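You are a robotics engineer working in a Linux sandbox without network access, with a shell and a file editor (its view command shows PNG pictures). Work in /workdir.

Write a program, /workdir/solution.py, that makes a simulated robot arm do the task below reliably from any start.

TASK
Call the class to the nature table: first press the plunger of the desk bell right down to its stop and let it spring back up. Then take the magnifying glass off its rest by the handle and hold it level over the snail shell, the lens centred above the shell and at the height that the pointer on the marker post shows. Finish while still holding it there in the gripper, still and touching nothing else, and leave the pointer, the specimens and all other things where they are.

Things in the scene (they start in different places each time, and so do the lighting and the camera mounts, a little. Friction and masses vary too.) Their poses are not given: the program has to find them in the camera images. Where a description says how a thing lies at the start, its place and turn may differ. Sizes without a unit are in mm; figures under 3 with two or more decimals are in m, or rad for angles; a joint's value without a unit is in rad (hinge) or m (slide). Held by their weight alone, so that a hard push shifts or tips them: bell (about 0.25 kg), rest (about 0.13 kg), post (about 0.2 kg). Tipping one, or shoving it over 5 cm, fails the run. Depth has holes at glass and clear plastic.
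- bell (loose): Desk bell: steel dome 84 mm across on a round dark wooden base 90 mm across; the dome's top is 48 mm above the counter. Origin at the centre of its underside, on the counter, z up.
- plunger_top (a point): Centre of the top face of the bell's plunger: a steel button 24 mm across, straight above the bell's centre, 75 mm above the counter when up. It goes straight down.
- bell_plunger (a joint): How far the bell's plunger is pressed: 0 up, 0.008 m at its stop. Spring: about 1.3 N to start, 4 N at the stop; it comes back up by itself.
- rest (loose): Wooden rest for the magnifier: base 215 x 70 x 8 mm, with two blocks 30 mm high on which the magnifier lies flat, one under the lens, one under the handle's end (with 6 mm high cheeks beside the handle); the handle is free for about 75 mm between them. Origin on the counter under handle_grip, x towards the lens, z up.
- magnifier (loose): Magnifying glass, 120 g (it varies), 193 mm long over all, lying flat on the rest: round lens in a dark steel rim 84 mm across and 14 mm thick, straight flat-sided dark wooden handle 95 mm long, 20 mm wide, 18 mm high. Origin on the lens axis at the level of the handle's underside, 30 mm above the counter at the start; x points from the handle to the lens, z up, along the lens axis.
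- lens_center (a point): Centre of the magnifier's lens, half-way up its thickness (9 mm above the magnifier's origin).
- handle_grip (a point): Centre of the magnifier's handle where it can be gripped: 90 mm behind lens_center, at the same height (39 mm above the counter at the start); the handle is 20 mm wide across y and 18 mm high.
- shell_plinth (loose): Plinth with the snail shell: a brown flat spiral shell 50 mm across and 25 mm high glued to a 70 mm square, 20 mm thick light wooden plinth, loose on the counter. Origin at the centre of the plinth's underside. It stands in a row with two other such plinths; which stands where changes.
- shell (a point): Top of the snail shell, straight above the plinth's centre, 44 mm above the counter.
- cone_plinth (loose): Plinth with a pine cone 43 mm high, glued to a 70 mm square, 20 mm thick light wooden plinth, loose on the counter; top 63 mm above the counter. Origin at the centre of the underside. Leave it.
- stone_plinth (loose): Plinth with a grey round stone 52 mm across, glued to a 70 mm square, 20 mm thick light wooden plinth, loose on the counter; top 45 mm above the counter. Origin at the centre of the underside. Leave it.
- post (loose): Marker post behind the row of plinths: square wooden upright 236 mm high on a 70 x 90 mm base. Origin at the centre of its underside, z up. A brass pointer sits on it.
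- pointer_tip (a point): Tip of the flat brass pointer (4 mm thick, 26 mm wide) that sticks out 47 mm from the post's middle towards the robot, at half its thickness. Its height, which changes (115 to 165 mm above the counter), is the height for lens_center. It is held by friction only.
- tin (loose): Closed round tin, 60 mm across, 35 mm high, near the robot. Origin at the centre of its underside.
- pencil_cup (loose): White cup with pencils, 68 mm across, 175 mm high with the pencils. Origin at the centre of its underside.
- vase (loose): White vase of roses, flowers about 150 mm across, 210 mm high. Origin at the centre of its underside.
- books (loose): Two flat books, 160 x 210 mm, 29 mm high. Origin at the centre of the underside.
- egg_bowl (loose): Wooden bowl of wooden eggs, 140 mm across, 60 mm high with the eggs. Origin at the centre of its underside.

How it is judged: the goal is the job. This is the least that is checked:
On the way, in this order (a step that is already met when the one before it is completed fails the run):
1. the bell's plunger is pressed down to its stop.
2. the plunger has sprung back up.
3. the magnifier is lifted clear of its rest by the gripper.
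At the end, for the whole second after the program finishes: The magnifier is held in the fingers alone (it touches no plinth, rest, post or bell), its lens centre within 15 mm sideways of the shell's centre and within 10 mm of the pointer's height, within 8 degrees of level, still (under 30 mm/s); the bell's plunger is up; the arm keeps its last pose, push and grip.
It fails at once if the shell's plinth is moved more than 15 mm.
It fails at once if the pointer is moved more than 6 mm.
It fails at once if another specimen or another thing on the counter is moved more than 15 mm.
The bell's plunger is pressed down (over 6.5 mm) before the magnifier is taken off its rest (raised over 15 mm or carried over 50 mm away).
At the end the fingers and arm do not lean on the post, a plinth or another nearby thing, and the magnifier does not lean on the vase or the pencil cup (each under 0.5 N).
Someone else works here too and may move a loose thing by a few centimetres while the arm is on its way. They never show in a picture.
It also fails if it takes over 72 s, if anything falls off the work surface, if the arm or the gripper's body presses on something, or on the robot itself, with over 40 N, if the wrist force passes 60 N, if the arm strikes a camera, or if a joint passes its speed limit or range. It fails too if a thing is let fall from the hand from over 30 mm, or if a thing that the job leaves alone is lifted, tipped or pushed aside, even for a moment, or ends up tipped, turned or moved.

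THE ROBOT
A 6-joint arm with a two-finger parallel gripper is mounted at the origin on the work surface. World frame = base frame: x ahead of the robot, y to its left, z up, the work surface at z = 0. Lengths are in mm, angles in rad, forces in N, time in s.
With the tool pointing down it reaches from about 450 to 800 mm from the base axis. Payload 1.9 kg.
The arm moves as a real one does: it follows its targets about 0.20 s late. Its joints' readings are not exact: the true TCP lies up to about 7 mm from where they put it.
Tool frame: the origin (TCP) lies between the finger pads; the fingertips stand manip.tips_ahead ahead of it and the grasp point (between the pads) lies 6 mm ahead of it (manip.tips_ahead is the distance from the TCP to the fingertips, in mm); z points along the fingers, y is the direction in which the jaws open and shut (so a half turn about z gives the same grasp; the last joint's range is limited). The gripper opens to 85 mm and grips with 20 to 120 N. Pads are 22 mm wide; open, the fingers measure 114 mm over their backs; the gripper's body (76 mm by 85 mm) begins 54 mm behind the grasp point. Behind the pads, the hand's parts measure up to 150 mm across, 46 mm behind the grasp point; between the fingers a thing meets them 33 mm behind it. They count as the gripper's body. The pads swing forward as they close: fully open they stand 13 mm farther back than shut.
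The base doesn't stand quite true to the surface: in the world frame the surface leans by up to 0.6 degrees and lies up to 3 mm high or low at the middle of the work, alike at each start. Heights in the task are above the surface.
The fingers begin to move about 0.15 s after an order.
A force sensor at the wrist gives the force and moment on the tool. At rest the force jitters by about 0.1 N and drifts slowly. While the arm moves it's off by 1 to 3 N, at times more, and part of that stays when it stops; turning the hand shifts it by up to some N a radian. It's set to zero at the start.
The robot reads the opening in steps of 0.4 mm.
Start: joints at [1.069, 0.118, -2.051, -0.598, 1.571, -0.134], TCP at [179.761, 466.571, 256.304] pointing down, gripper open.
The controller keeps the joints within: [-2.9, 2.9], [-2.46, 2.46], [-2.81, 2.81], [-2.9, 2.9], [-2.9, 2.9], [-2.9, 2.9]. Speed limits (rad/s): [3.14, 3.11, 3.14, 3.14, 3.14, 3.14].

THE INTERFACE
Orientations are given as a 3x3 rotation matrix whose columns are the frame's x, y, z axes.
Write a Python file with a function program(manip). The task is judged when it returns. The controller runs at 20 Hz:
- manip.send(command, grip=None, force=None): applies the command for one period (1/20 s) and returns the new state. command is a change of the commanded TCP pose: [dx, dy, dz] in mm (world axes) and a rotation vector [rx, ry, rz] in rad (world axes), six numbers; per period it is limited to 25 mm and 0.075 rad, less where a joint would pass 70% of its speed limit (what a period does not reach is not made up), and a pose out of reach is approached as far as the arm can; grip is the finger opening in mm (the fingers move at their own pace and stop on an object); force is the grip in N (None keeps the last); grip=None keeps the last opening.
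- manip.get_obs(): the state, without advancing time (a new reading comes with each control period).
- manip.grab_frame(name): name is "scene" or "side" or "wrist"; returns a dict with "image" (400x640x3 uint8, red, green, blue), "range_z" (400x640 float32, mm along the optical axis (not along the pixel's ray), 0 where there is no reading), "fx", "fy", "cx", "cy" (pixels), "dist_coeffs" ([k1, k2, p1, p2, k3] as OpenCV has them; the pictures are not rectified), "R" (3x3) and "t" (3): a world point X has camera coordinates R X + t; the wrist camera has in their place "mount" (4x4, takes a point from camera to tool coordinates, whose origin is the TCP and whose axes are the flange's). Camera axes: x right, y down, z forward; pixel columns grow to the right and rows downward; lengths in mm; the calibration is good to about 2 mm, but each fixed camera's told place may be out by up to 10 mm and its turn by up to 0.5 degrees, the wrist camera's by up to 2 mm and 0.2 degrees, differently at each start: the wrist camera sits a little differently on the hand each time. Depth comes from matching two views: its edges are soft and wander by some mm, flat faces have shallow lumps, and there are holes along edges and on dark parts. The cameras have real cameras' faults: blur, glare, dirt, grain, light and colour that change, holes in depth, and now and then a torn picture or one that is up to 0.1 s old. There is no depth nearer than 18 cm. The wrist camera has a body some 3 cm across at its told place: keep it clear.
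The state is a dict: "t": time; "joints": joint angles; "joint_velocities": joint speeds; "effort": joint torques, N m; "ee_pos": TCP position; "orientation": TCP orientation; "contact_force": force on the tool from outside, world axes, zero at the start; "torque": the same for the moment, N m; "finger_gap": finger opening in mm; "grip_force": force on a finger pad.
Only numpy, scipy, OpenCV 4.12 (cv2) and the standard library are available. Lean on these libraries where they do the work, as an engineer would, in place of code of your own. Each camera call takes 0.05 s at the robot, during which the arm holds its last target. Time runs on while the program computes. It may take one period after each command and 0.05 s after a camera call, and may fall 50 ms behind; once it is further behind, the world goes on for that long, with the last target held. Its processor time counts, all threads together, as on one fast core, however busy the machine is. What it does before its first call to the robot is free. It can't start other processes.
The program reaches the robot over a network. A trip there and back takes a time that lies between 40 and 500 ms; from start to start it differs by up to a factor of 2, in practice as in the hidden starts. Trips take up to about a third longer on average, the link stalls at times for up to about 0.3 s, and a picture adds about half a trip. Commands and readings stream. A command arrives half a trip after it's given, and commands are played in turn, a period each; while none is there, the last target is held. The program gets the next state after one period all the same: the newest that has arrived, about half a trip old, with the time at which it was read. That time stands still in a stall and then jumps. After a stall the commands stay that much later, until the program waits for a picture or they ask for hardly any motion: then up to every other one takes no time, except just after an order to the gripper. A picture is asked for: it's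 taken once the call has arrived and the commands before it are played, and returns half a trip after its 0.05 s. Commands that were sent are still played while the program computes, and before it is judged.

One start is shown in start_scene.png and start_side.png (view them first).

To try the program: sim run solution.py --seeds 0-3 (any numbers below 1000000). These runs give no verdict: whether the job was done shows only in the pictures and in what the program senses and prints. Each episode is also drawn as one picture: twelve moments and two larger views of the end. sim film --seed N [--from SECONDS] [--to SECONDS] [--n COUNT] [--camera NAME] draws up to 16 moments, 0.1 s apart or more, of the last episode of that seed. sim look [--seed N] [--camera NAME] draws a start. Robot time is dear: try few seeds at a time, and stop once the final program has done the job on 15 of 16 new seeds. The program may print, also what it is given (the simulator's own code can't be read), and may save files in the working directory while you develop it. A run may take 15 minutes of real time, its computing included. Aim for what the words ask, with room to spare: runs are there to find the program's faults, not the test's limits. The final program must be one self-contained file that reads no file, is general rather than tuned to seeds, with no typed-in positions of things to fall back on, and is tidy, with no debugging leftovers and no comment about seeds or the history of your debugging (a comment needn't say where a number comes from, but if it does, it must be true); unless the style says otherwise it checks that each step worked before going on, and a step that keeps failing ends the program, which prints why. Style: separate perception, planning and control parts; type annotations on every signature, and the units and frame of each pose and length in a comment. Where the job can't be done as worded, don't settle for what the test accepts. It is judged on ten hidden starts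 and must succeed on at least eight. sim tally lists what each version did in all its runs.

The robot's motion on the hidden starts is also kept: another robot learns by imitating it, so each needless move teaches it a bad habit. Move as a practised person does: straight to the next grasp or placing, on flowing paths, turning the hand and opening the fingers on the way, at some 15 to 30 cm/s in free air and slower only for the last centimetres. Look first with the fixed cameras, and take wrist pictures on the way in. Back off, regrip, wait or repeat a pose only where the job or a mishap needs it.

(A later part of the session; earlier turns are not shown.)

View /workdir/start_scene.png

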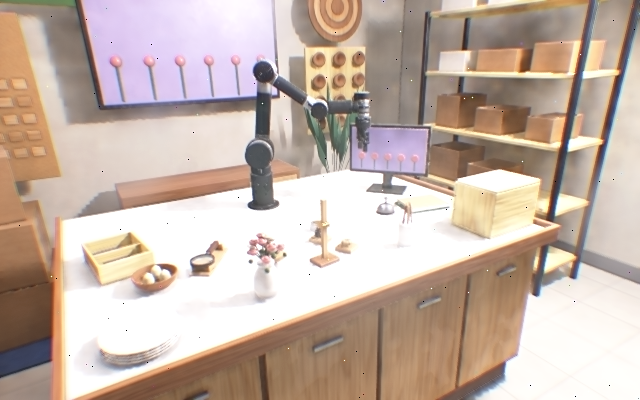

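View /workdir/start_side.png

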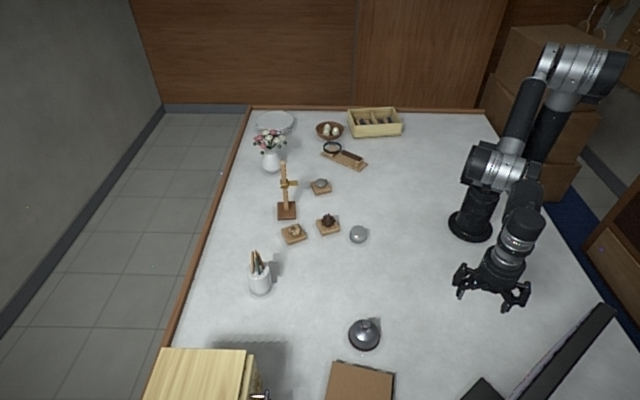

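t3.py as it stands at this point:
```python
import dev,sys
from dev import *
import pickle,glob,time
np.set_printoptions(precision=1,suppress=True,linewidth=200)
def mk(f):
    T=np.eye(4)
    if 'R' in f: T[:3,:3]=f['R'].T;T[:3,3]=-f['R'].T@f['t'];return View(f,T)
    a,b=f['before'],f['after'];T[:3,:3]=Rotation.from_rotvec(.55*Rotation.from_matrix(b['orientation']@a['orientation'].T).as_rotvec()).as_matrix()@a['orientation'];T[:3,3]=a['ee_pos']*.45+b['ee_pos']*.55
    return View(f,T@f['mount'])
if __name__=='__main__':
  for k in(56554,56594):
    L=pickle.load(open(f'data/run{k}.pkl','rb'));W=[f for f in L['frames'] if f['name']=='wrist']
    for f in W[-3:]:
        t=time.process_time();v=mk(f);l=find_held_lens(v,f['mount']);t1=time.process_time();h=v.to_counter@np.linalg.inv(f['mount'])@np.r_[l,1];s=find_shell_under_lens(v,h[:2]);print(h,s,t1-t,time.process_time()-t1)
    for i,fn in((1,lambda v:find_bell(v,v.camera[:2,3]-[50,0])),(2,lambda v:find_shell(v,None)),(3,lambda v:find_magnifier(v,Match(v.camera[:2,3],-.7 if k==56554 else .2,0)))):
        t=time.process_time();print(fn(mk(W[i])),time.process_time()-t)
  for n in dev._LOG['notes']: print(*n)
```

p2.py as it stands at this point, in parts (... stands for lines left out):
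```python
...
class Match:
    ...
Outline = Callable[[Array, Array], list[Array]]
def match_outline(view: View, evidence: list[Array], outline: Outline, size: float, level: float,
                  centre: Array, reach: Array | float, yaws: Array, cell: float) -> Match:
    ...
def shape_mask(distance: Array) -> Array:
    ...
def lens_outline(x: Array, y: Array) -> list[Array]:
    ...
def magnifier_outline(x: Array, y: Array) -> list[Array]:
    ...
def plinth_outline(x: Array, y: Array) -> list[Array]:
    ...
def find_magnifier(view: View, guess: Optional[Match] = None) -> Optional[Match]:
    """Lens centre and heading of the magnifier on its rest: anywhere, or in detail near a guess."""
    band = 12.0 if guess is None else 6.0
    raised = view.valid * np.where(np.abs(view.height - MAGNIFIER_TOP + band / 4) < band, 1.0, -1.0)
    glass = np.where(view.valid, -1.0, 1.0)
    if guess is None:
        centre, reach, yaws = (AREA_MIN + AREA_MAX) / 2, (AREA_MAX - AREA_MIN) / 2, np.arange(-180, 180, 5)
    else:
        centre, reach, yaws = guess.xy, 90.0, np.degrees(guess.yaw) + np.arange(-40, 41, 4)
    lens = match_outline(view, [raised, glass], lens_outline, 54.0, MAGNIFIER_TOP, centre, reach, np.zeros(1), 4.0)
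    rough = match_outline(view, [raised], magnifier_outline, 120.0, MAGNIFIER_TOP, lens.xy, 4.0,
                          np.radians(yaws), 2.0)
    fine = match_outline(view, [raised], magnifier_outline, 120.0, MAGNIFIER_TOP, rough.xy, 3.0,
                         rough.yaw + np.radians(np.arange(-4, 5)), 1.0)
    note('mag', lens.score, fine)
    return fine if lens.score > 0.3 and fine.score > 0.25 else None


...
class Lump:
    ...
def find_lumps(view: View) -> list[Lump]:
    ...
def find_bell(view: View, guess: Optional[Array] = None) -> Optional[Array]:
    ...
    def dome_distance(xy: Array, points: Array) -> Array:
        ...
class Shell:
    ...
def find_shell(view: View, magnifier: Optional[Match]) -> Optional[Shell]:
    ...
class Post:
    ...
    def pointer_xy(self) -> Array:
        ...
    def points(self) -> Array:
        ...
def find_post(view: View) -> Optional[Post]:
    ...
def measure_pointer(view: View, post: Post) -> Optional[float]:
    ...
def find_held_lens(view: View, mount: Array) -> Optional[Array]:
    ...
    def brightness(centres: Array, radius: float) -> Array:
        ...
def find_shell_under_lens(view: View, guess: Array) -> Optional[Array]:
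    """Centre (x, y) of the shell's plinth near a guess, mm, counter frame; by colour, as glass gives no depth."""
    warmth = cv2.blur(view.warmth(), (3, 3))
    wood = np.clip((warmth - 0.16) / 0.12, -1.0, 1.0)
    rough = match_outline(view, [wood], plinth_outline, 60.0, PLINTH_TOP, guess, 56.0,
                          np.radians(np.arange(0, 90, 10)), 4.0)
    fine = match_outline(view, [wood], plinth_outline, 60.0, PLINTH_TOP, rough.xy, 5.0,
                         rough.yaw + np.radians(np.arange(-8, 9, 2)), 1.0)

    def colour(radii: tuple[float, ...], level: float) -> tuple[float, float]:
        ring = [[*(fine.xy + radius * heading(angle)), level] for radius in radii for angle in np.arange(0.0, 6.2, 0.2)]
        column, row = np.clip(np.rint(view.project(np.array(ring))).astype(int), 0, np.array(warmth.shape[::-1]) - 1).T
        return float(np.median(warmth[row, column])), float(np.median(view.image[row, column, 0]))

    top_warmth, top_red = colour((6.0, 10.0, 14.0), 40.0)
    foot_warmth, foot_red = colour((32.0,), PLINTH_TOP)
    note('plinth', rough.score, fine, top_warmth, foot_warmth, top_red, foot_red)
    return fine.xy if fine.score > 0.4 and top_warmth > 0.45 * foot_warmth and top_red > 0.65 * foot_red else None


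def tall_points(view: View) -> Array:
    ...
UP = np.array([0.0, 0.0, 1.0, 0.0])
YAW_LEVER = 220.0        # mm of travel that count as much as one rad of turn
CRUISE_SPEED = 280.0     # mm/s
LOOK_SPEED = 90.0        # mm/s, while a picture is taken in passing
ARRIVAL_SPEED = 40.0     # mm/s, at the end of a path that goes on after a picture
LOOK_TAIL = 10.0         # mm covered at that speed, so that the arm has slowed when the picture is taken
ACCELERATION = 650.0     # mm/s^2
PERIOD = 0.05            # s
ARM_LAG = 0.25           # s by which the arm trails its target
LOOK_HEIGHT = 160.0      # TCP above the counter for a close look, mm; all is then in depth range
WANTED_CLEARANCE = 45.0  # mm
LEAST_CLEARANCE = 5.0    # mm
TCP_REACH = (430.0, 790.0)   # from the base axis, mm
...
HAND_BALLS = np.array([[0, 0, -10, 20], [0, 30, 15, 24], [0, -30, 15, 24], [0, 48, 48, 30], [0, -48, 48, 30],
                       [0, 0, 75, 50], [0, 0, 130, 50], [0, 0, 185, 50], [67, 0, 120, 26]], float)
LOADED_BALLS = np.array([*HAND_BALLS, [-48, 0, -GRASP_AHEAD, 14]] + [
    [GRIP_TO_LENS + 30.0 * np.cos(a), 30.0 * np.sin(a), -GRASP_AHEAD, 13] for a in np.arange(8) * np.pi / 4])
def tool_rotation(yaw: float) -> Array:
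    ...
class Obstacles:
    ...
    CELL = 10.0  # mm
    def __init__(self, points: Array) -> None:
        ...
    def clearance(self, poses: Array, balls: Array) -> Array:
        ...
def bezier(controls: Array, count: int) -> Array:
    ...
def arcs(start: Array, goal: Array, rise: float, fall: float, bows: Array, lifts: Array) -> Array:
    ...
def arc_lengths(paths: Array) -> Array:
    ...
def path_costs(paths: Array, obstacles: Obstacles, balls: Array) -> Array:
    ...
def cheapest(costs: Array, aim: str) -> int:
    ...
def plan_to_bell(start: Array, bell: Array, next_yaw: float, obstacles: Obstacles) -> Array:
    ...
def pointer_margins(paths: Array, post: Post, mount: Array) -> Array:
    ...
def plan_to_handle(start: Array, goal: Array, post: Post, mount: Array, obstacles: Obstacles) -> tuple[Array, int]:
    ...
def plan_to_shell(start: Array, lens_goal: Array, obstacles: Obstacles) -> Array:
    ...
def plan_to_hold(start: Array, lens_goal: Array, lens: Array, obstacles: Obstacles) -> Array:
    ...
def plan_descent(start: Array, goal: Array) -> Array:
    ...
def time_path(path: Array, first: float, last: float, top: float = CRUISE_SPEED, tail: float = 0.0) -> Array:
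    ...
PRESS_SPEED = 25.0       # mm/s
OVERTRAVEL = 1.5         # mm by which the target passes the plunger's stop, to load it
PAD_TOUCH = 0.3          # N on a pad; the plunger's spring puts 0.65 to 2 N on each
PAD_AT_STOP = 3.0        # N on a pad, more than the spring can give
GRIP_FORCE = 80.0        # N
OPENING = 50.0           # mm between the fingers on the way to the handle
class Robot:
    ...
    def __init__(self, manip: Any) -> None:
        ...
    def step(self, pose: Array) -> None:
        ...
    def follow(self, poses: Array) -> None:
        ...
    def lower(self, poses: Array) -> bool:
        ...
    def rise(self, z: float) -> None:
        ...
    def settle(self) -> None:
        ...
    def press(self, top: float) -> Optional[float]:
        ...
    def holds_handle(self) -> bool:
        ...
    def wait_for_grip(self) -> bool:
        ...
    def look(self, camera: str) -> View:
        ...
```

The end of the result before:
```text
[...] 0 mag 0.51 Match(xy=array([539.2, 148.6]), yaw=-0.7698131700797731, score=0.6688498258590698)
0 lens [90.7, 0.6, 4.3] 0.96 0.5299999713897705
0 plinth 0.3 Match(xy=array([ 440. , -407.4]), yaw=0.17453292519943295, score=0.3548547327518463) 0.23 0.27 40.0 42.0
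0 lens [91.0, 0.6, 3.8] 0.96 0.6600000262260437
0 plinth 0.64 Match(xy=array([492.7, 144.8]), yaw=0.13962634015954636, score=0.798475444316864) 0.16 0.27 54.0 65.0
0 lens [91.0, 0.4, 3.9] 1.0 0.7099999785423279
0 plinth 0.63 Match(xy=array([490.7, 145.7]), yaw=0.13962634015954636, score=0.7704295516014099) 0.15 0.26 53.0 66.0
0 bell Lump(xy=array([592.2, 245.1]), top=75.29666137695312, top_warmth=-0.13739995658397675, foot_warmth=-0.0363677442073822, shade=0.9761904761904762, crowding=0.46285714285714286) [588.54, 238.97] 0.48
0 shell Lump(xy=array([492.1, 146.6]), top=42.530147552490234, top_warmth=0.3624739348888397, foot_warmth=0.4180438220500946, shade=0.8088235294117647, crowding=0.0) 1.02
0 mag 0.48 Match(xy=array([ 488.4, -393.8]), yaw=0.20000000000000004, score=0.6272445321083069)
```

```bash
cd /workdir; python3 - <<'E'
s=open('p2.py').read()
def rep(a,b):
    global s
    assert a in s,a
    s=s.replace(a,b)
rep("    wood = np.clip((warmth - 0.16) / 0.12, -1.0, 1.0)\n","""    around = cv2.getRectSubPix(warmth, (160, 120), tuple(view.project(np.array([*guess, PLINTH_TOP]))))
    wood = np.clip(2.5 * warmth / np.clip(np.percentile(around, 90), 0.1, 0.3) - 1.1, -1.0, 1.0)
""")
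rep("fine.score > 0.4 and top_warmth > 0.45 * foot_warmth and top_red > 0.65","fine.score > 0.45 and top_warmth > 0.2 * foot_warmth and top_red > 0.65")
rep("    raised = view.valid * np.where(np.abs(view.height - MAGNIFIER_TOP + band / 4) < band, 1.0, -1.0)\n    glass = np.where(view.valid, -1.0, 1.0)\n","    raised = 2 * (np.abs(view.height - MAGNIFIER_TOP + band / 4) < band).astype(np.int8) - view.valid\n    glass = 1 - 2 * view.valid.astype(np.int8)\n")
open('p2.py','w').write(s)
s=open('p3.py').read()
rep('    try:\n        table','    cv2.setNumThreads(1)\n    try:\n        table')
open('p3.py','w').write(s)
E
sed -i 's/EXTRA=False/EXTRA=True/' devtail.py; cat h.py p2.py p3.py devtail.py > dev.py; python3 t3.py | grep -v '^0 [bsm]'; sim run dev.py --seeds 2-5 | grep -v 'shell Lump' | cut -c1-200
```

```text
[538.  148.5  35.9   1. ] None 0.046419088000000164 0.014547968000000022
[427.6  72.7 191.5   1. ] [420.6  61.7] 0.03040482499999997 0.013983509000000005
[415.7  66.8 152.5   1. ] [418.7  60.8] 0.029652832000000018 0.014857555999999938
[ 583.9 -273.7] 0.032651283000000086
Shell(xy=array([420.5,  58. ]), doubt=3.4227506620774295) 0.023192600000000008
Match(xy=array([539.2, 148.6]), yaw=-0.7698131700797731, score=0.6688498258590698) 0.11585313800000008
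[ 489.  -396.4   37.2    1. ] None 0.12337025899999987 0.06018576700000011
[492.7 122.8 183.7   1. ] [492.7 144.8] 0.11137078599999994 0.036928749000000094
[490.7 138.7 144.2   1. ] [490.7 145.7] 0.02887890599999987 0.014309486000000149
[588.5 239. ] 0.03209991199999984
Shell(xy=array([492.1, 146.6]), doubt=1.0204847160103898) 0.023172339000000042
Match(xy=array([ 488.4, -393.8]), yaw=0.20000000000000004, score=0.6272445321083069) 0.09352182199999981
0 lens [91.0, 1.5, 4.6] 1.0 0.5400000214576721
0 plinth 0.37 Match(xy=array([490. , 194.5]), yaw=0.6981317007977318, score=0.4732690453529358) 0.27 0.24 60.0 106.0
0 lens [91.0, 1.5, 4.3] 1.0 0.8799999952316284
0 plinth 0.68 Match(xy=array([420.6,  61.7]), yaw=1.1519173063162573, score=0.9060050249099731) 0.15 0.26 146.0 156.0
0 lens [91.0, 1.5, 4.2] 1.0 1.100000023841858
0 plinth 0.66 Match(xy=array([418.7,  60.8]), yaw=1.1519173063162573, score=0.905553936958313) 0.13 0.25 137.0 155.0
0 lens [90.7, 0.6, 4.3] 0.96 0.5299999713897705
0 plinth 0.31 Match(xy=array([ 442. , -407.4]), yaw=0.13962634015954636, score=0.36906418204307556) 0.07 0.26 41.0 43.0
0 lens [91.0, 0.6, 3.8] 0.96 0.6600000262260437
0 plinth 0.72 Match(xy=array([492.7, 144.8]), yaw=0.13962634015954636, score=0.8693101406097412) 0.16 0.27 54.0 65.0
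0 lens [91.0, 0.4, 3.9] 1.0 0.7099999785423279
0 plinth 0.7 Match(xy=array([490.7, 145.7]), yaw=0.13962634015954636, score=0.8506760001182556) 0.15 0.26 53.0 66.0
seed 2: ran (16.06 s, 0.42 s of it while the program computed)
  peaks (forces smoothed over 0.04 s; joint_speed as a share of its limit): {'wrist_N': 11.34, 'joint_speed': 0.3}; upsets: ['bell was moved 19 mm at 4.0 s']
  printed:
    log 58850
    0 bell Lump(xy=array([ 493. , -304.2]), top=67.24707794189453, top_warmth=-0.036563172936439514, foot_warmth=-0.01652935892343521, shade=1.0443037974683544, crowding=0.125) [487.77, -308.87] 1.94
    0 mag 0.58 Match(xy=array([523., 177.]), yaw=-0.6632251157578452, score=0.5499650835990906)
    0 survey [487.77, -308.87] Match(xy=array([523., 177.]), yaw=-0.6632251157578452, score=0.5499650835990906) Post(xy=array([715.7, -49.9]), pointer=124.93083038330079) Shell(xy=array([700.2,  78.7]
    4.34 bell Lump(xy=array([ 492.7, -331.6]), top=75.37248229980469, top_warmth=-0.02869240939617157, foot_warmth=-0.02156728506088257, shade=1.3253012048192772, crowding=0.3602150537634409) [487.74,
    5.97 press [487.74, -333.87] 99.9 92.99
    7.38 ptr [691.22998046875, -73.7699966430664, 133.7899932861328] 0.7799999713897705 25.33 31.16 662
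    7.38 ptr [668.9000244140625, -61.36000061035156, 126.83999633789062] 0.7099999785423279 24.48 30.72 1372
    7.38 pointer 124.83
    7.38 release [1.53, 0.96]
    9.51 mag 0.53 Match(xy=array([506., 158.]), yaw=-0.6632251157578452, score=0.6877879500389099)
    10.9 shell shift Shell(xy=array([690.2,  46.1]), doubt=4.614209422807051) 34.08
    10.9 shell shift Shell(xy=array([704.3,  79.6]), doubt=0.1587980422336841) 36.31
    13.14 lens [91.0, 1.2, 10.4] 1.0 0.7699999809265137
    13.14 plinth 0.77 Match(xy=array([692.3,  52.6]), yaw=1.4311699866353502, score=0.905532717704773) 0.19 0.31 95.0 121.0
    13.14 error [8.93, 26.26, 28.1]
    14.18 lens [91.0, 1.2, 10.4] 1.0 0.7300000190734863
    14.18 plinth 0.75 Match(xy=array([691.3,  51.6]), yaw=1.4311699866353502, score=0.9003414511680603) 0.18 0.3 100.0 124.0
    14.18 error [1.45, 1.4, 2.51]
seed 3: ran (15.44 s, 0.46 s of it while the program computed)
  peaks (forces smoothed over 0.04 s; joint_speed as a share of its limit): {'wrist_N': 11.8, 'joint_speed': 0.22}; upsets: ['bell was moved 25 mm at 1.6 s']
  printed:
    log 55310
    0 bell Lump(xy=array([522.4, 396.2]), top=72.33597564697266, top_warmth=-0.06030610576272011, foot_warmth=0.038221195340156555, shade=1.139240506329114, crowding=0.06741573033707865) [523.72, 387.
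    0 mag 0.51 Match(xy=array([ 581., -247.]), yaw=0.41887902047863906, score=0.42358264327049255)
    0 survey [523.72, 387.48] Match(xy=array([ 581., -247.]), yaw=0.41887902047863906, score=0.42358264327049255) Post(xy=array([677.2,   6.9]), pointer=133.16827239990235) Shell(xy=array([492.7, -31.
    2.51 bell Lump(xy=array([515.9, 408.8]), top=75.60665893554688, top_warmth=-0.05826887488365173, foot_warmth=-0.024077624082565308, shade=1.1818181818181819, crowding=0.5014577259475219) [510.08, 
    4.63 press [510.08, 404.96] 98.24 86.78
    6.28 ptr [669.5599975585938, 14.6899995803833, 142.83999633789062] 0.7699999809265137 23.81 30.69 703
    6.28 ptr [645.3900146484375, 5.960000038146973, 135.82000732421875] 0.6499999761581421 25.34 31.65 1259
    6.28 pointer 133.8
    6.28 release [1.6, 1.04]
    8.55 mag 0.49 Match(xy=array([ 580., -254.]), yaw=0.4537856055185257, score=0.6579003930091858)
    10.05 shell shift Shell(xy=array([502.8, -35. ]), doubt=2.2592690608993173) 10.73
    10.05 shell shift Shell(xy=array([488.1, -44. ]), doubt=4.738015287486468) 13.43
    10.05 shell shift Shell(xy=array([490.3, -33.7]), doubt=1.1954005222978594) 10.5
    12.27 lens [90.3, 1.2, 12.2] 1.0 0.8799999952316284
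    12.27 plinth 0.67 Match(xy=array([485.1, -46. ]), yaw=1.2566370614359172, score=0.847998321056366) 0.14 0.27 73.0 96.0
    12.27 error [6.2, -3.98, 28.59]
    13.32 lens [90.0, 1.2, 12.2] 1.0 0.8999999761581421
    13.32 plinth 0.67 Match(xy=array([485.1, -44. ]), yaw=1.2566370614359172, score=0.8493264317512512) 0.14 0.27 76.0 97.0
    13.32 error [0.08, -1.55, 0.72]
seed 4: ran (23.42 s, 1.22 s of it while the program computed)
  peaks (forces smoothed over 0.04 s; joint_speed as a share of its limit): {'wrist_N': 8.8, 'joint_speed': 0.2}
  printed:
    log 54497
    0 bell Lump(xy=array([ 522. , -368.2]), top=64.39690399169922, top_warmth=-0.02443443238735199, foot_warmth=0.029136091470718384, shade=0.828125, crowding=0.18439716312056736) [525.12, -366.98] 2.
    0 mag 0.63 Match(xy=array([560., 336.]), yaw=-0.4537856055185257, score=0.649948000907898)
    0 survey [525.12, -366.98] Match(xy=array([560., 336.]), yaw=-0.4537856055185257, score=0.649948000907898) Post(xy=array([728.6, 220.6]), pointer=139.35491638183595) Shell(xy=array([ 654. , -204.3
    5.54 bell Lump(xy=array([ 521.6, -363. ]), top=75.5501480102539, top_warmth=-0.08247212320566177, foot_warmth=-0.04343053698539734, shade=1.2446808510638299, crowding=0.3344155844155844) [514.1, -
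    7.95 press [514.1, -363.92] 108.96 None
    9.11 bell Lump(xy=array([ 518.5, -368.2]), top=75.61483001708984, top_warmth=-0.08392013609409332, foot_warmth=-0.043937698006629944, shade=1.2473118279569892, crowding=0.3746898263027295) [513.76
    10.8 press [513.76, -367.15] 99.91 93.22
    13.1 ptr [719.469970703125, 204.6300048828125, 150.11000061035156] 0.7900000214576721 25.42 31.29 658
    13.1 ptr [696.1900024414062, 215.49000549316406, 143.1699981689453] 0.699999988079071 24.76 31.49 1227
    13.1 pointer 141.17
    13.1 release [1.51, 0.8]
    14.95 mag 0.58 Match(xy=array([560., 328.]), yaw=-0.471238898038469, score=0.6818090081214905)
    16.38 shell shift Shell(xy=array([ 642.6, -217. ]), doubt=2.7369100884020616) 17.08
    16.38 shell shift Shell(xy=array([ 656.7, -206.7]), doubt=0.0752057561512629) 3.65
    19.68 lens [90.7, 0.7, 10.9] 1.0 1.0
    19.68 plinth 0.72 Match(xy=array([ 651. , -220.3]), yaw=1.1519173063162573, score=0.9162577390670776) 0.16 0.27 112.0 128.0
    19.68 error [2.43, 19.38, 28.39]
    20.71 lens [90.7, 0.7, 10.9] 1.0 1.0099999904632568
    20.71 plinth 0.66 Match(xy=array([ 650. , -222.3]), yaw=1.1519173063162573, score=0.8956839442253113) 0.16 0.26 110.0 127.0
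    20.71 error [1.11, 2.3, 3.21]
    21.36 lens [90.7, 0.7, 10.9] 1.0 1.0099999904632568
    21.36 plinth 0.72 Match(xy=array([ 650. , -222.3]), yaw=1.1519173063162573, score=0.8916695713996887) 0.15 0.26 110.0 127.0
    21.36 error [0.21, 0.41, 0.31]
seed 5: ran (14.41 s, 0.6 s of it while the program computed)
  peaks (forces smoothed over 0.04 s; joint_speed as a share of its limit): {'wrist_N': 9.08, 'joint_speed': 0.23}
  printed:
    log 56398
    0 bell Lump(xy=array([547.2, 295.9]), top=72.63638305664062, top_warmth=-0.04926873371005058, foot_warmth=-0.008298821747303009, shade=1.0955882352941178, crowding=0.1111111111111111) [545.45, 287
    0 mag 0.46 Match(xy=array([ 568., -325.]), yaw=-0.3490658503988659, score=0.43759751319885254)
    0 survey [545.45, 287.8] Match(xy=array([ 568., -325.]), yaw=-0.3490658503988659, score=0.43759751319885254) Post(xy=array([668.9,  85.3]), pointer=149.90101165771483) Shell(xy=array([ 589.3, -195
    2.75 bell Lump(xy=array([547.5, 286.4]), top=75.55256652832031, top_warmth=-0.05397149920463562, foot_warmth=-0.019802629947662354, shade=0.9545454545454546, crowding=0.3274336283185841) [544.22, 
    4.51 press [544.22, 282.86] 97.05 88.26
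    6.61 ptr [716.2999877929688, -270.8999938964844, 140.6300048828125] 1.590000033378601 8.41 8.98 200
    6.61 ptr [662.1799926757812, 70.72000122070312, 158.75999450683594] 0.8399999737739563 21.76 22.61 427
    6.61 ptr [639.9600219726562, 89.87000274658203, 151.9499969482422] 0.6800000071525574 25.31 29.31 1341
    6.61 pointer 149.97
    6.61 release [1.64, 1.15]
    8.27 mag 0.47 Match(xy=array([ 562., -340.]), yaw=-0.3490658503988659, score=0.6148166060447693)
    9.64 shell shift Shell(xy=array([ 582.1, -205.9]), doubt=0.8798963086576042) 12.37
    9.64 shell shift Shell(xy=array([ 581.3, -213.2]), doubt=0.894510329859981) 19.11
    9.64 shell shift Shell(xy=array([ 585.5, -195.8]), doubt=0.055477478312241146) 17.89
    11.59 lens [90.7, 1.9, 11.6] 1.0 0.8999999761581421
    11.59 plinth 0.69 Match(xy=array([ 582.3, -212.2]), yaw=0.9773843811168246, score=0.9096037745475769) 0.18 0.26 58.0 67.0
    11.59 error [-1.37, -5.94, 28.05]
    12.53 lens [90.7, 1.9, 11.6] 1.0 0.9200000166893005
    12.53 plinth 0.69 Match(xy=array([ 582.3, -211.2]), yaw=0.9773843811168246, score=0.8910879492759705) 0.18 0.26 59.0 70.0
    12.53 error [0.16, -0.86, -0.04]
seed 2 drawn, picture: /workdir/pics/film_33_2.png
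seed 3 drawn, picture: /workdir/pics/film_33_3.png
seed 4 drawn, picture: /workdir/pics/film_33_4.png
seed 5 drawn, picture: /workdir/pics/film_33_5.png
4 run
```

```bash
cd /workdir; cat > t4.py <<'E'
from t3 import *
for k,tu in((58850,4.0),(55310,1.6),(54497,0),(56398,0)):
    L=pickle.load(open(f'data/run{k}.pkl','rb'));p0=L['start']['ee_pos'];print(k)
    for f in L['frames']:
        if f['name']=='wrist': v=mk(f);print('  %.2f %.2f'%(f['before']['t'],f['after']['t']),f['before']['ee_pos'],f['after']['ee_pos'],'cz %.1f'%v.counter_z(v.camera[:2,3]),'qd %.2f %.2f'%(abs(f['before']['joint_velocities']).max(),abs(f['after']['joint_velocities']).max()))
    S=L['steps'];T=np.array([o['t'] for _,o,_ in S]);print('  gaps',[(round(a,2),round(b,2)) for a,b in zip(T.tolist(),np.diff(T).tolist()) if b>.08])
    if tu: print('  upset at',S[np.searchsorted(T,tu)][1]['ee_pos'])
    i=[j for j,(t,o,g) in enumerate(S) if o['grip_force']>40][0]
    for t,o,g in S[i-7:i+2]: print('   %.2f'%o['t'],p0+t[:3],o['ee_pos']-p0-t[:3],o['contact_force'],g,round(o['finger_gap'],1))
    if k==54497:
        for t,o,g in S:
            if 5.0<o['t']<8: print('   %.2f'%o['t'],p0+t[:3],o['ee_pos'],round(o['grip_force'],2))
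E
python3 t4.py
```

View /workdir/pics/film_33_2.png

```text
58850
  4.34 4.53 [ 488.3 -308.6  178.4] [ 488.1 -308.7  166.6] cz -0.2 qd 0.24 0.14
  7.38 7.56 [ 537.7 -167.   219.6] [ 537.1 -131.9  228.4] cz 0.5 qd 0.63 0.37
  9.51 9.69 [451.7 230.8 175.8] [452.3 231.9 166.1] cz -1.8 qd 0.30 0.18
  13.14 13.33 [628.9 136.4 168.7] [631.5 135.4 159.3] cz -0.2 qd 0.18 0.10
  14.18 14.37 [621.9 110.  137.6] [621.7 109.9 136.7] cz -0.7 qd 0.02 0.00
  gaps [(4.34, 0.28), (7.38, 0.23), (9.51, 0.29), (10.9, 0.29), (11.34, 0.1), (13.14, 0.24)]
  upset at [ 489.8 -283.9  209. ]
   10.75 [435.1 213.4  43.6] [-1.4  3.1 13.1] [-2.8 -0.7 -0.6] 50.0 49.9
   10.80 [435.1 213.4  43.6] [-1.8  2.9  8.1] [-3.2 -0.9 -0.1] 50.0 49.9
   10.85 [435.1 213.4  43.6] [-1.9  2.7  4.7] [-3.4 -1.  -0.4] 50.0 49.9
   10.90 [435.1 213.4  43.6] [-1.8  2.4  2.7] [-2.9 -0.8 -0.1] 0.0 49.9
   11.19 [435.1 213.4  43.6] [-0.2  0.7  1.2] [-3.1 -0.8  0.1] 0.0 36.8
   11.24 [435.1 213.4  43.6] [-0.2  0.5  1. ] [-3.1 -0.7  0.2] 0.0 29.1
   11.29 [435.1 213.4  43.6] [-0.2  0.3  0.9] [-3.1 -0.5  0.3] 0.0 21.8
   11.34 [435.1 213.4  43.6] [0.1 0.4 1.1] [-4.5 -0.7  3.1] 0.0 18.6
   11.44 [435.1 213.4  45.2] [ 0.1  0.3 -0.4] [-3.8 -0.   5.2] 0.0 18.6
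55310
  2.51 2.77 [524.4 388.1 183.5] [524.4 387.7 165.4] cz -2.1 qd 0.28 0.10
  6.28 6.54 [527.1 167.  207.4] [525.8 114.8 214.9] cz -2.6 qd 0.46 0.23
  8.55 8.83 [ 497.9 -280.7  184.3] [ 498.6 -283.2  165.3] cz 4.9 qd 0.32 0.13
  12.27 12.51 [ 428.2 -117.4  180.7] [ 426.1 -110.2  169.8] cz 0.3 qd 0.28 0.18
  13.32 13.57 [ 422.  -109.1  147.2] [ 421.7 -109.8  146.9] cz 0.5 qd 0.02 0.00
  gaps [(2.51, 0.38), (6.28, 0.32), (7.32, 0.12), (8.55, 0.4), (10.05, 0.42), (12.27, 0.31)]
  upset at [345.2 429.9 251.8]
   9.80 [ 499.1 -293.5   49.9] [ 0.1  0.7 25.1] [ 0.1 -1.1 -0.2] 50.0 49.9
   9.84 [ 499.1 -293.5   49.9] [-0.1  0.7 18.9] [ 0.3 -1.5 -0.8] 50.0 49.9
   9.89 [ 499.1 -293.5   49.9] [-0.3  0.8 12.4] [ 0.7 -1.5 -0.9] 50.0 49.9
   9.94 [ 499.1 -293.5   49.9] [-0.5  0.8  7.5] [ 0.4 -1.4 -0.5] 50.0 49.9
   9.99 [ 499.1 -293.5   49.9] [-0.6  0.8  4.3] [ 0.4 -1.2 -1.4] 50.0 49.9
   10.05 [ 499.1 -293.5   49.9] [-0.5  0.8  2.2] [ 0.4 -0.9 -1. ] 0.0 49.9
   10.47 [ 499.1 -293.5   49.9] [-0.1  0.4  0.7] [ 0.  -1.2 -0.6] 0.0 24.4
   10.52 [ 499.1 -293.5   49.9] [0.  0.2 0.9] [ 0.8 -1.6  4.2] 0.0 18.6
   10.57 [ 499.1 -293.5   51.5] [ 0.1  0.2 -0.6] [-0.1 -0.8  2. ] 0.0 18.6
54497
  5.54 5.96 [ 524.1 -356.1  198.5] [ 525.9 -366.7  165.3] cz 8.8 qd 0.36 0.10
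  9.11 9.35 [ 513.7 -363.3  158.5] [ 514.  -363.5  159.8] cz -0.1 qd 0.02 0.01
  13.10 13.35 [549.9  47.1 244.6] [542.1  97.7 244.6] cz -3.5 qd 0.59 0.27
  14.95 15.19 [480.8 374.9 182.2] [479.8 375.5 165.7] cz -4.0 qd 0.28 0.12
  19.68 19.92 [ 603.3 -120.9  187.6] [ 605.3 -127.6  176.8] cz 1.1 qd 0.17 0.10
  20.71 20.96 [ 602.2 -143.5  154.2] [ 602.4 -143.6  154.3] cz -1.1 qd 0.02 0.00
  21.36 21.58 [ 601.5 -145.1  152.4] [ 601.3 -145.6  151.6] cz -0.5 qd 0.02 0.00
  gaps [(3.97, 0.23), (5.54, 0.46), (9.11, 0.29), (13.1, 0.3), (14.95, 0.29), (16.38, 0.34), (19.68, 0.29), (20.71, 0.3)]
   16.24 [479.8 368.9  41.2] [-2.8  3.  10.7] [ 1.   5.7 -0.4] 50.0 49.9
   16.28 [479.8 368.9  41.2] [-2.8  2.6  7. ] [ 1.2  5.8 -0.6] 50.0 49.9
   16.34 [479.8 368.9  41.2] [-2.5  2.1  3.6] [ 1.4  5.8 -0.6] 50.0 49.9
   16.38 [479.8 368.9  41.2] [-2.2  1.7  2.2] [ 1.3  5.8 -0.4] 0.0 49.9
   16.73 [479.8 368.9  41.2] [-0.5  0.1  0.6] [ 1.7  5.8 -0.1] 0.0 35.7
   16.77 [479.8 368.9  41.2] [-0.5 -0.   0.5] [1.6 5.9 0. ] 0.0 28.0
   16.82 [479.8 368.9  41.2] [-0.5 -0.1  0.4] [1.9 5.7 0.2] 0.0 20.4
   16.88 [479.8 368.9  41.2] [-0.2  0.1  0.7] [1.1 5.7 1.7] 0.0 18.6
   16.93 [479.8 368.9  42.8] [-0.2  0.1 -0.9] [1.2 5.7 2.3] 0.0 18.6
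   5.04 [ 524.3 -359.8  198.9] [ 508.5 -242.5  232.7] 0.0
   5.09 [ 524.9 -364.8  192.9] [ 510.7 -255.6  231.1] 0.0
   5.14 [ 525.1 -366.9  185.6] [ 512.9 -268.6  229.2] 0.0
   5.19 [ 525.1 -367.   178.8] [ 515.  -281.6  227.1] 0.0
   5.24 [ 525.1 -367.   173.7] [ 517.  -294.6  224.7] 0.0
   5.29 [ 525.1 -367.   170.3] [ 518.9 -307.5  221.9] 0.0
   5.34 [ 525.1 -367.   168. ] [ 520.7 -320.   218.7] 0.0
   5.38 [ 525.1 -367.   166. ] [ 521.9 -329.7  215.5] 0.0
   5.44 [ 525.1 -367.   164. ] [ 523.  -341.5  209.9] 0.0
   5.49 [ 525.1 -367.   162. ] [ 523.4 -349.6  204.3] 0.0
   5.54 [ 525.1 -367.   160. ] [ 524.1 -356.1  198.5] 0.0
   6.00 [ 524.5 -366.8  157.3] [ 525.7 -366.6  163.8] 0.0
   6.06 [ 522.9 -366.4  153.8] [ 525.6 -366.6  162.3] 0.0
   6.11 [ 520.3 -365.6  149. ] [ 525.5 -366.6  161.8] 0.0
   6.15 [ 517.6 -364.9  142.9] [ 525.5 -366.7  161.5] 0.0
   6.20 [ 515.6 -364.3  136.1] [ 525.5 -366.8  161.3] 0.0
   6.25 [ 514.6 -364.1  129.2] [ 525.4 -366.9  160.4] 0.0
   6.30 [ 514.2 -364.   123. ] [ 524.7 -366.8  158.5] 0.0
   6.36 [ 514.1 -363.9  118.3] [ 523.  -366.4  154.7] 0.0
   6.41 [ 514.1 -363.9  115.2] [ 520.9 -365.8  150. ] 0.0
   6.46 [ 514.1 -363.9  113. ] [ 518.9 -365.1  144.5] 0.0
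   6.50 [ 514.1 -363.9  111.7] [ 517.4 -364.7  139.6] 0.0
   6.56 [ 514.1 -363.9  110.5] [ 516.  -364.2  132.7] 0.0
   6.61 [ 514.1 -363.9  109.2] [ 515.  -363.9  127. ] 0.0
   6.66 [ 514.1 -363.9  108. ] [ 514.5 -363.7  122.1] 0.0
   6.71 [ 514.1 -363.9  106.7] [ 514.2 -363.6  118.2] 0.0
   6.76 [ 514.1 -363.9  105.5] [ 514.1 -363.6  115.5] 0.0
   6.81 [ 514.1 -363.9  104.2] [ 514.1 -363.6  113.6] 0.0
   6.86 [ 514.1 -363.9  103. ] [ 514.3 -363.7  112.2] 0.0
   6.91 [ 514.1 -363.9  101.7] [ 514.3 -363.8  111. ] 0.0
   6.96 [ 514.1 -363.9  100.5] [ 514.4 -363.9  109.7] 0.0
   7.01 [ 514.1 -363.9   99.5] [ 514.4 -363.9  108.4] 0.0
   7.06 [ 514.1 -363.9   99.5] [ 514.4 -363.8  107.1] 0.0
   7.11 [ 514.1 -363.9   99.5] [ 514.3 -363.8  105.7] 0.0
   7.16 [ 514.1 -363.9   99.5] [ 514.3 -363.8  104.4] 0.0
   7.21 [ 514.1 -363.9   99.5] [ 514.3 -363.8  103.1] 0.0
   7.26 [ 514.1 -363.9   99.5] [ 514.2 -363.7  101.9] 0.0
   7.31 [ 514.1 -363.9   99.5] [ 514.2 -363.7  101. ] 0.62
   7.36 [ 514.1 -363.9   98.2] [ 514.2 -363.7  100.6] 0.69
   7.41 [ 514.1 -363.9   97. ] [ 514.2 -363.7  100.4] 0.71
   7.46 [ 514.1 -363.9   95.7] [ 514.3 -363.8  100.4] 0.72
   7.51 [ 514.1 -363.9   94.5] [ 514.3 -363.8  100.4] 0.72
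   7.56 [ 514.1 -363.9   93.2] [ 514.3 -363.8  100.3] 0.74
   7.60 [ 514.1 -363.9   92. ] [ 514.4 -363.9  100. ] 0.78
   7.66 [ 514.1 -363.9   91.5] [ 514.4 -363.9   99.2] 0.92
   7.70 [ 514.1 -363.9   91.5] [ 514.4 -363.9   98.4] 1.06
   7.76 [ 514.1 -363.9   91.5] [ 514.4 -363.9   97. ] 1.28
   7.81 [ 514.1 -363.9   91.5] [ 514.4 -363.9   95.8] 1.49
   7.86 [ 514.1 -363.9   91.5] [ 514.4 -363.9   94.7] 1.68
   7.91 [ 514.1 -363.9   91.5] [ 514.4 -363.9   93.7] 1.83
   7.95 [ 514.1 -363.9   91.5] [ 514.4 -363.9   93.2] 3.92
56398
  2.75 2.93 [546.3 288.2 178.6] [546.  288.1 166.8] cz -3.5 qd 0.22 0.12
  6.61 6.82 [565.5 -56.3 241.3] [559.5 -94.7 242.3] cz -0.3 qd 0.41 0.22
  8.27 8.45 [ 484.6 -294.9  177.8] [ 484.1 -294.7  166.7] cz 1.3 qd 0.26 0.14
  11.59 11.78 [ 491.5 -202.2  193.6] [ 492.4 -198.6  186. ] cz -0.2 qd 0.19 0.14
  12.53 12.69 [ 493.4 -194.5  162.2] [ 493.5 -194.5  162.2] cz 0.7 qd 0.02 0.00
  gaps [(2.75, 0.31), (3.68, 0.12), (6.61, 0.26), (8.27, 0.28), (9.64, 0.35), (10.09, 0.1), (11.59, 0.23)]
   9.45 [ 477.4 -309.2   46.4] [ 0.1  0.7 18. ] [ 4.  -1.9 -0.6] 50.0 49.9
   9.50 [ 477.4 -309.2   46.4] [-0.1  0.8 11.9] [ 4.2 -2.5 -0.7] 50.0 49.9
   9.55 [ 477.4 -309.2   46.4] [-0.3  0.9  7.3] [ 4.2 -2.  -0.8] 50.0 49.9
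   9.59 [ 477.4 -309.2   46.4] [-0.4  0.9  4.6] [ 3.9 -2.2  0.1] 50.0 49.9
   9.64 [ 477.4 -309.2   46.4] [-0.4  0.9  2.6] [ 4.3 -2.1 -0.2] 0.0 49.9
   9.99 [ 477.4 -309.2   46.4] [-0.1  0.4  0.8] [ 4.4 -2.1 -0.1] 0.0 29.1
   10.04 [ 477.4 -309.2   46.4] [-0.1  0.4  0.7] [ 4.3 -2.  -0. ] 0.0 21.8
   10.09 [ 477.4 -309.2   46.4] [0.  0.3 0.9] [ 3.4 -1.4  2.9] 0.0 18.6
   10.19 [ 477.4 -309.2   48. ] [ 0.   0.3 -0.7] [ 4.3 -1.9  1.6] 0.0 18.6
```

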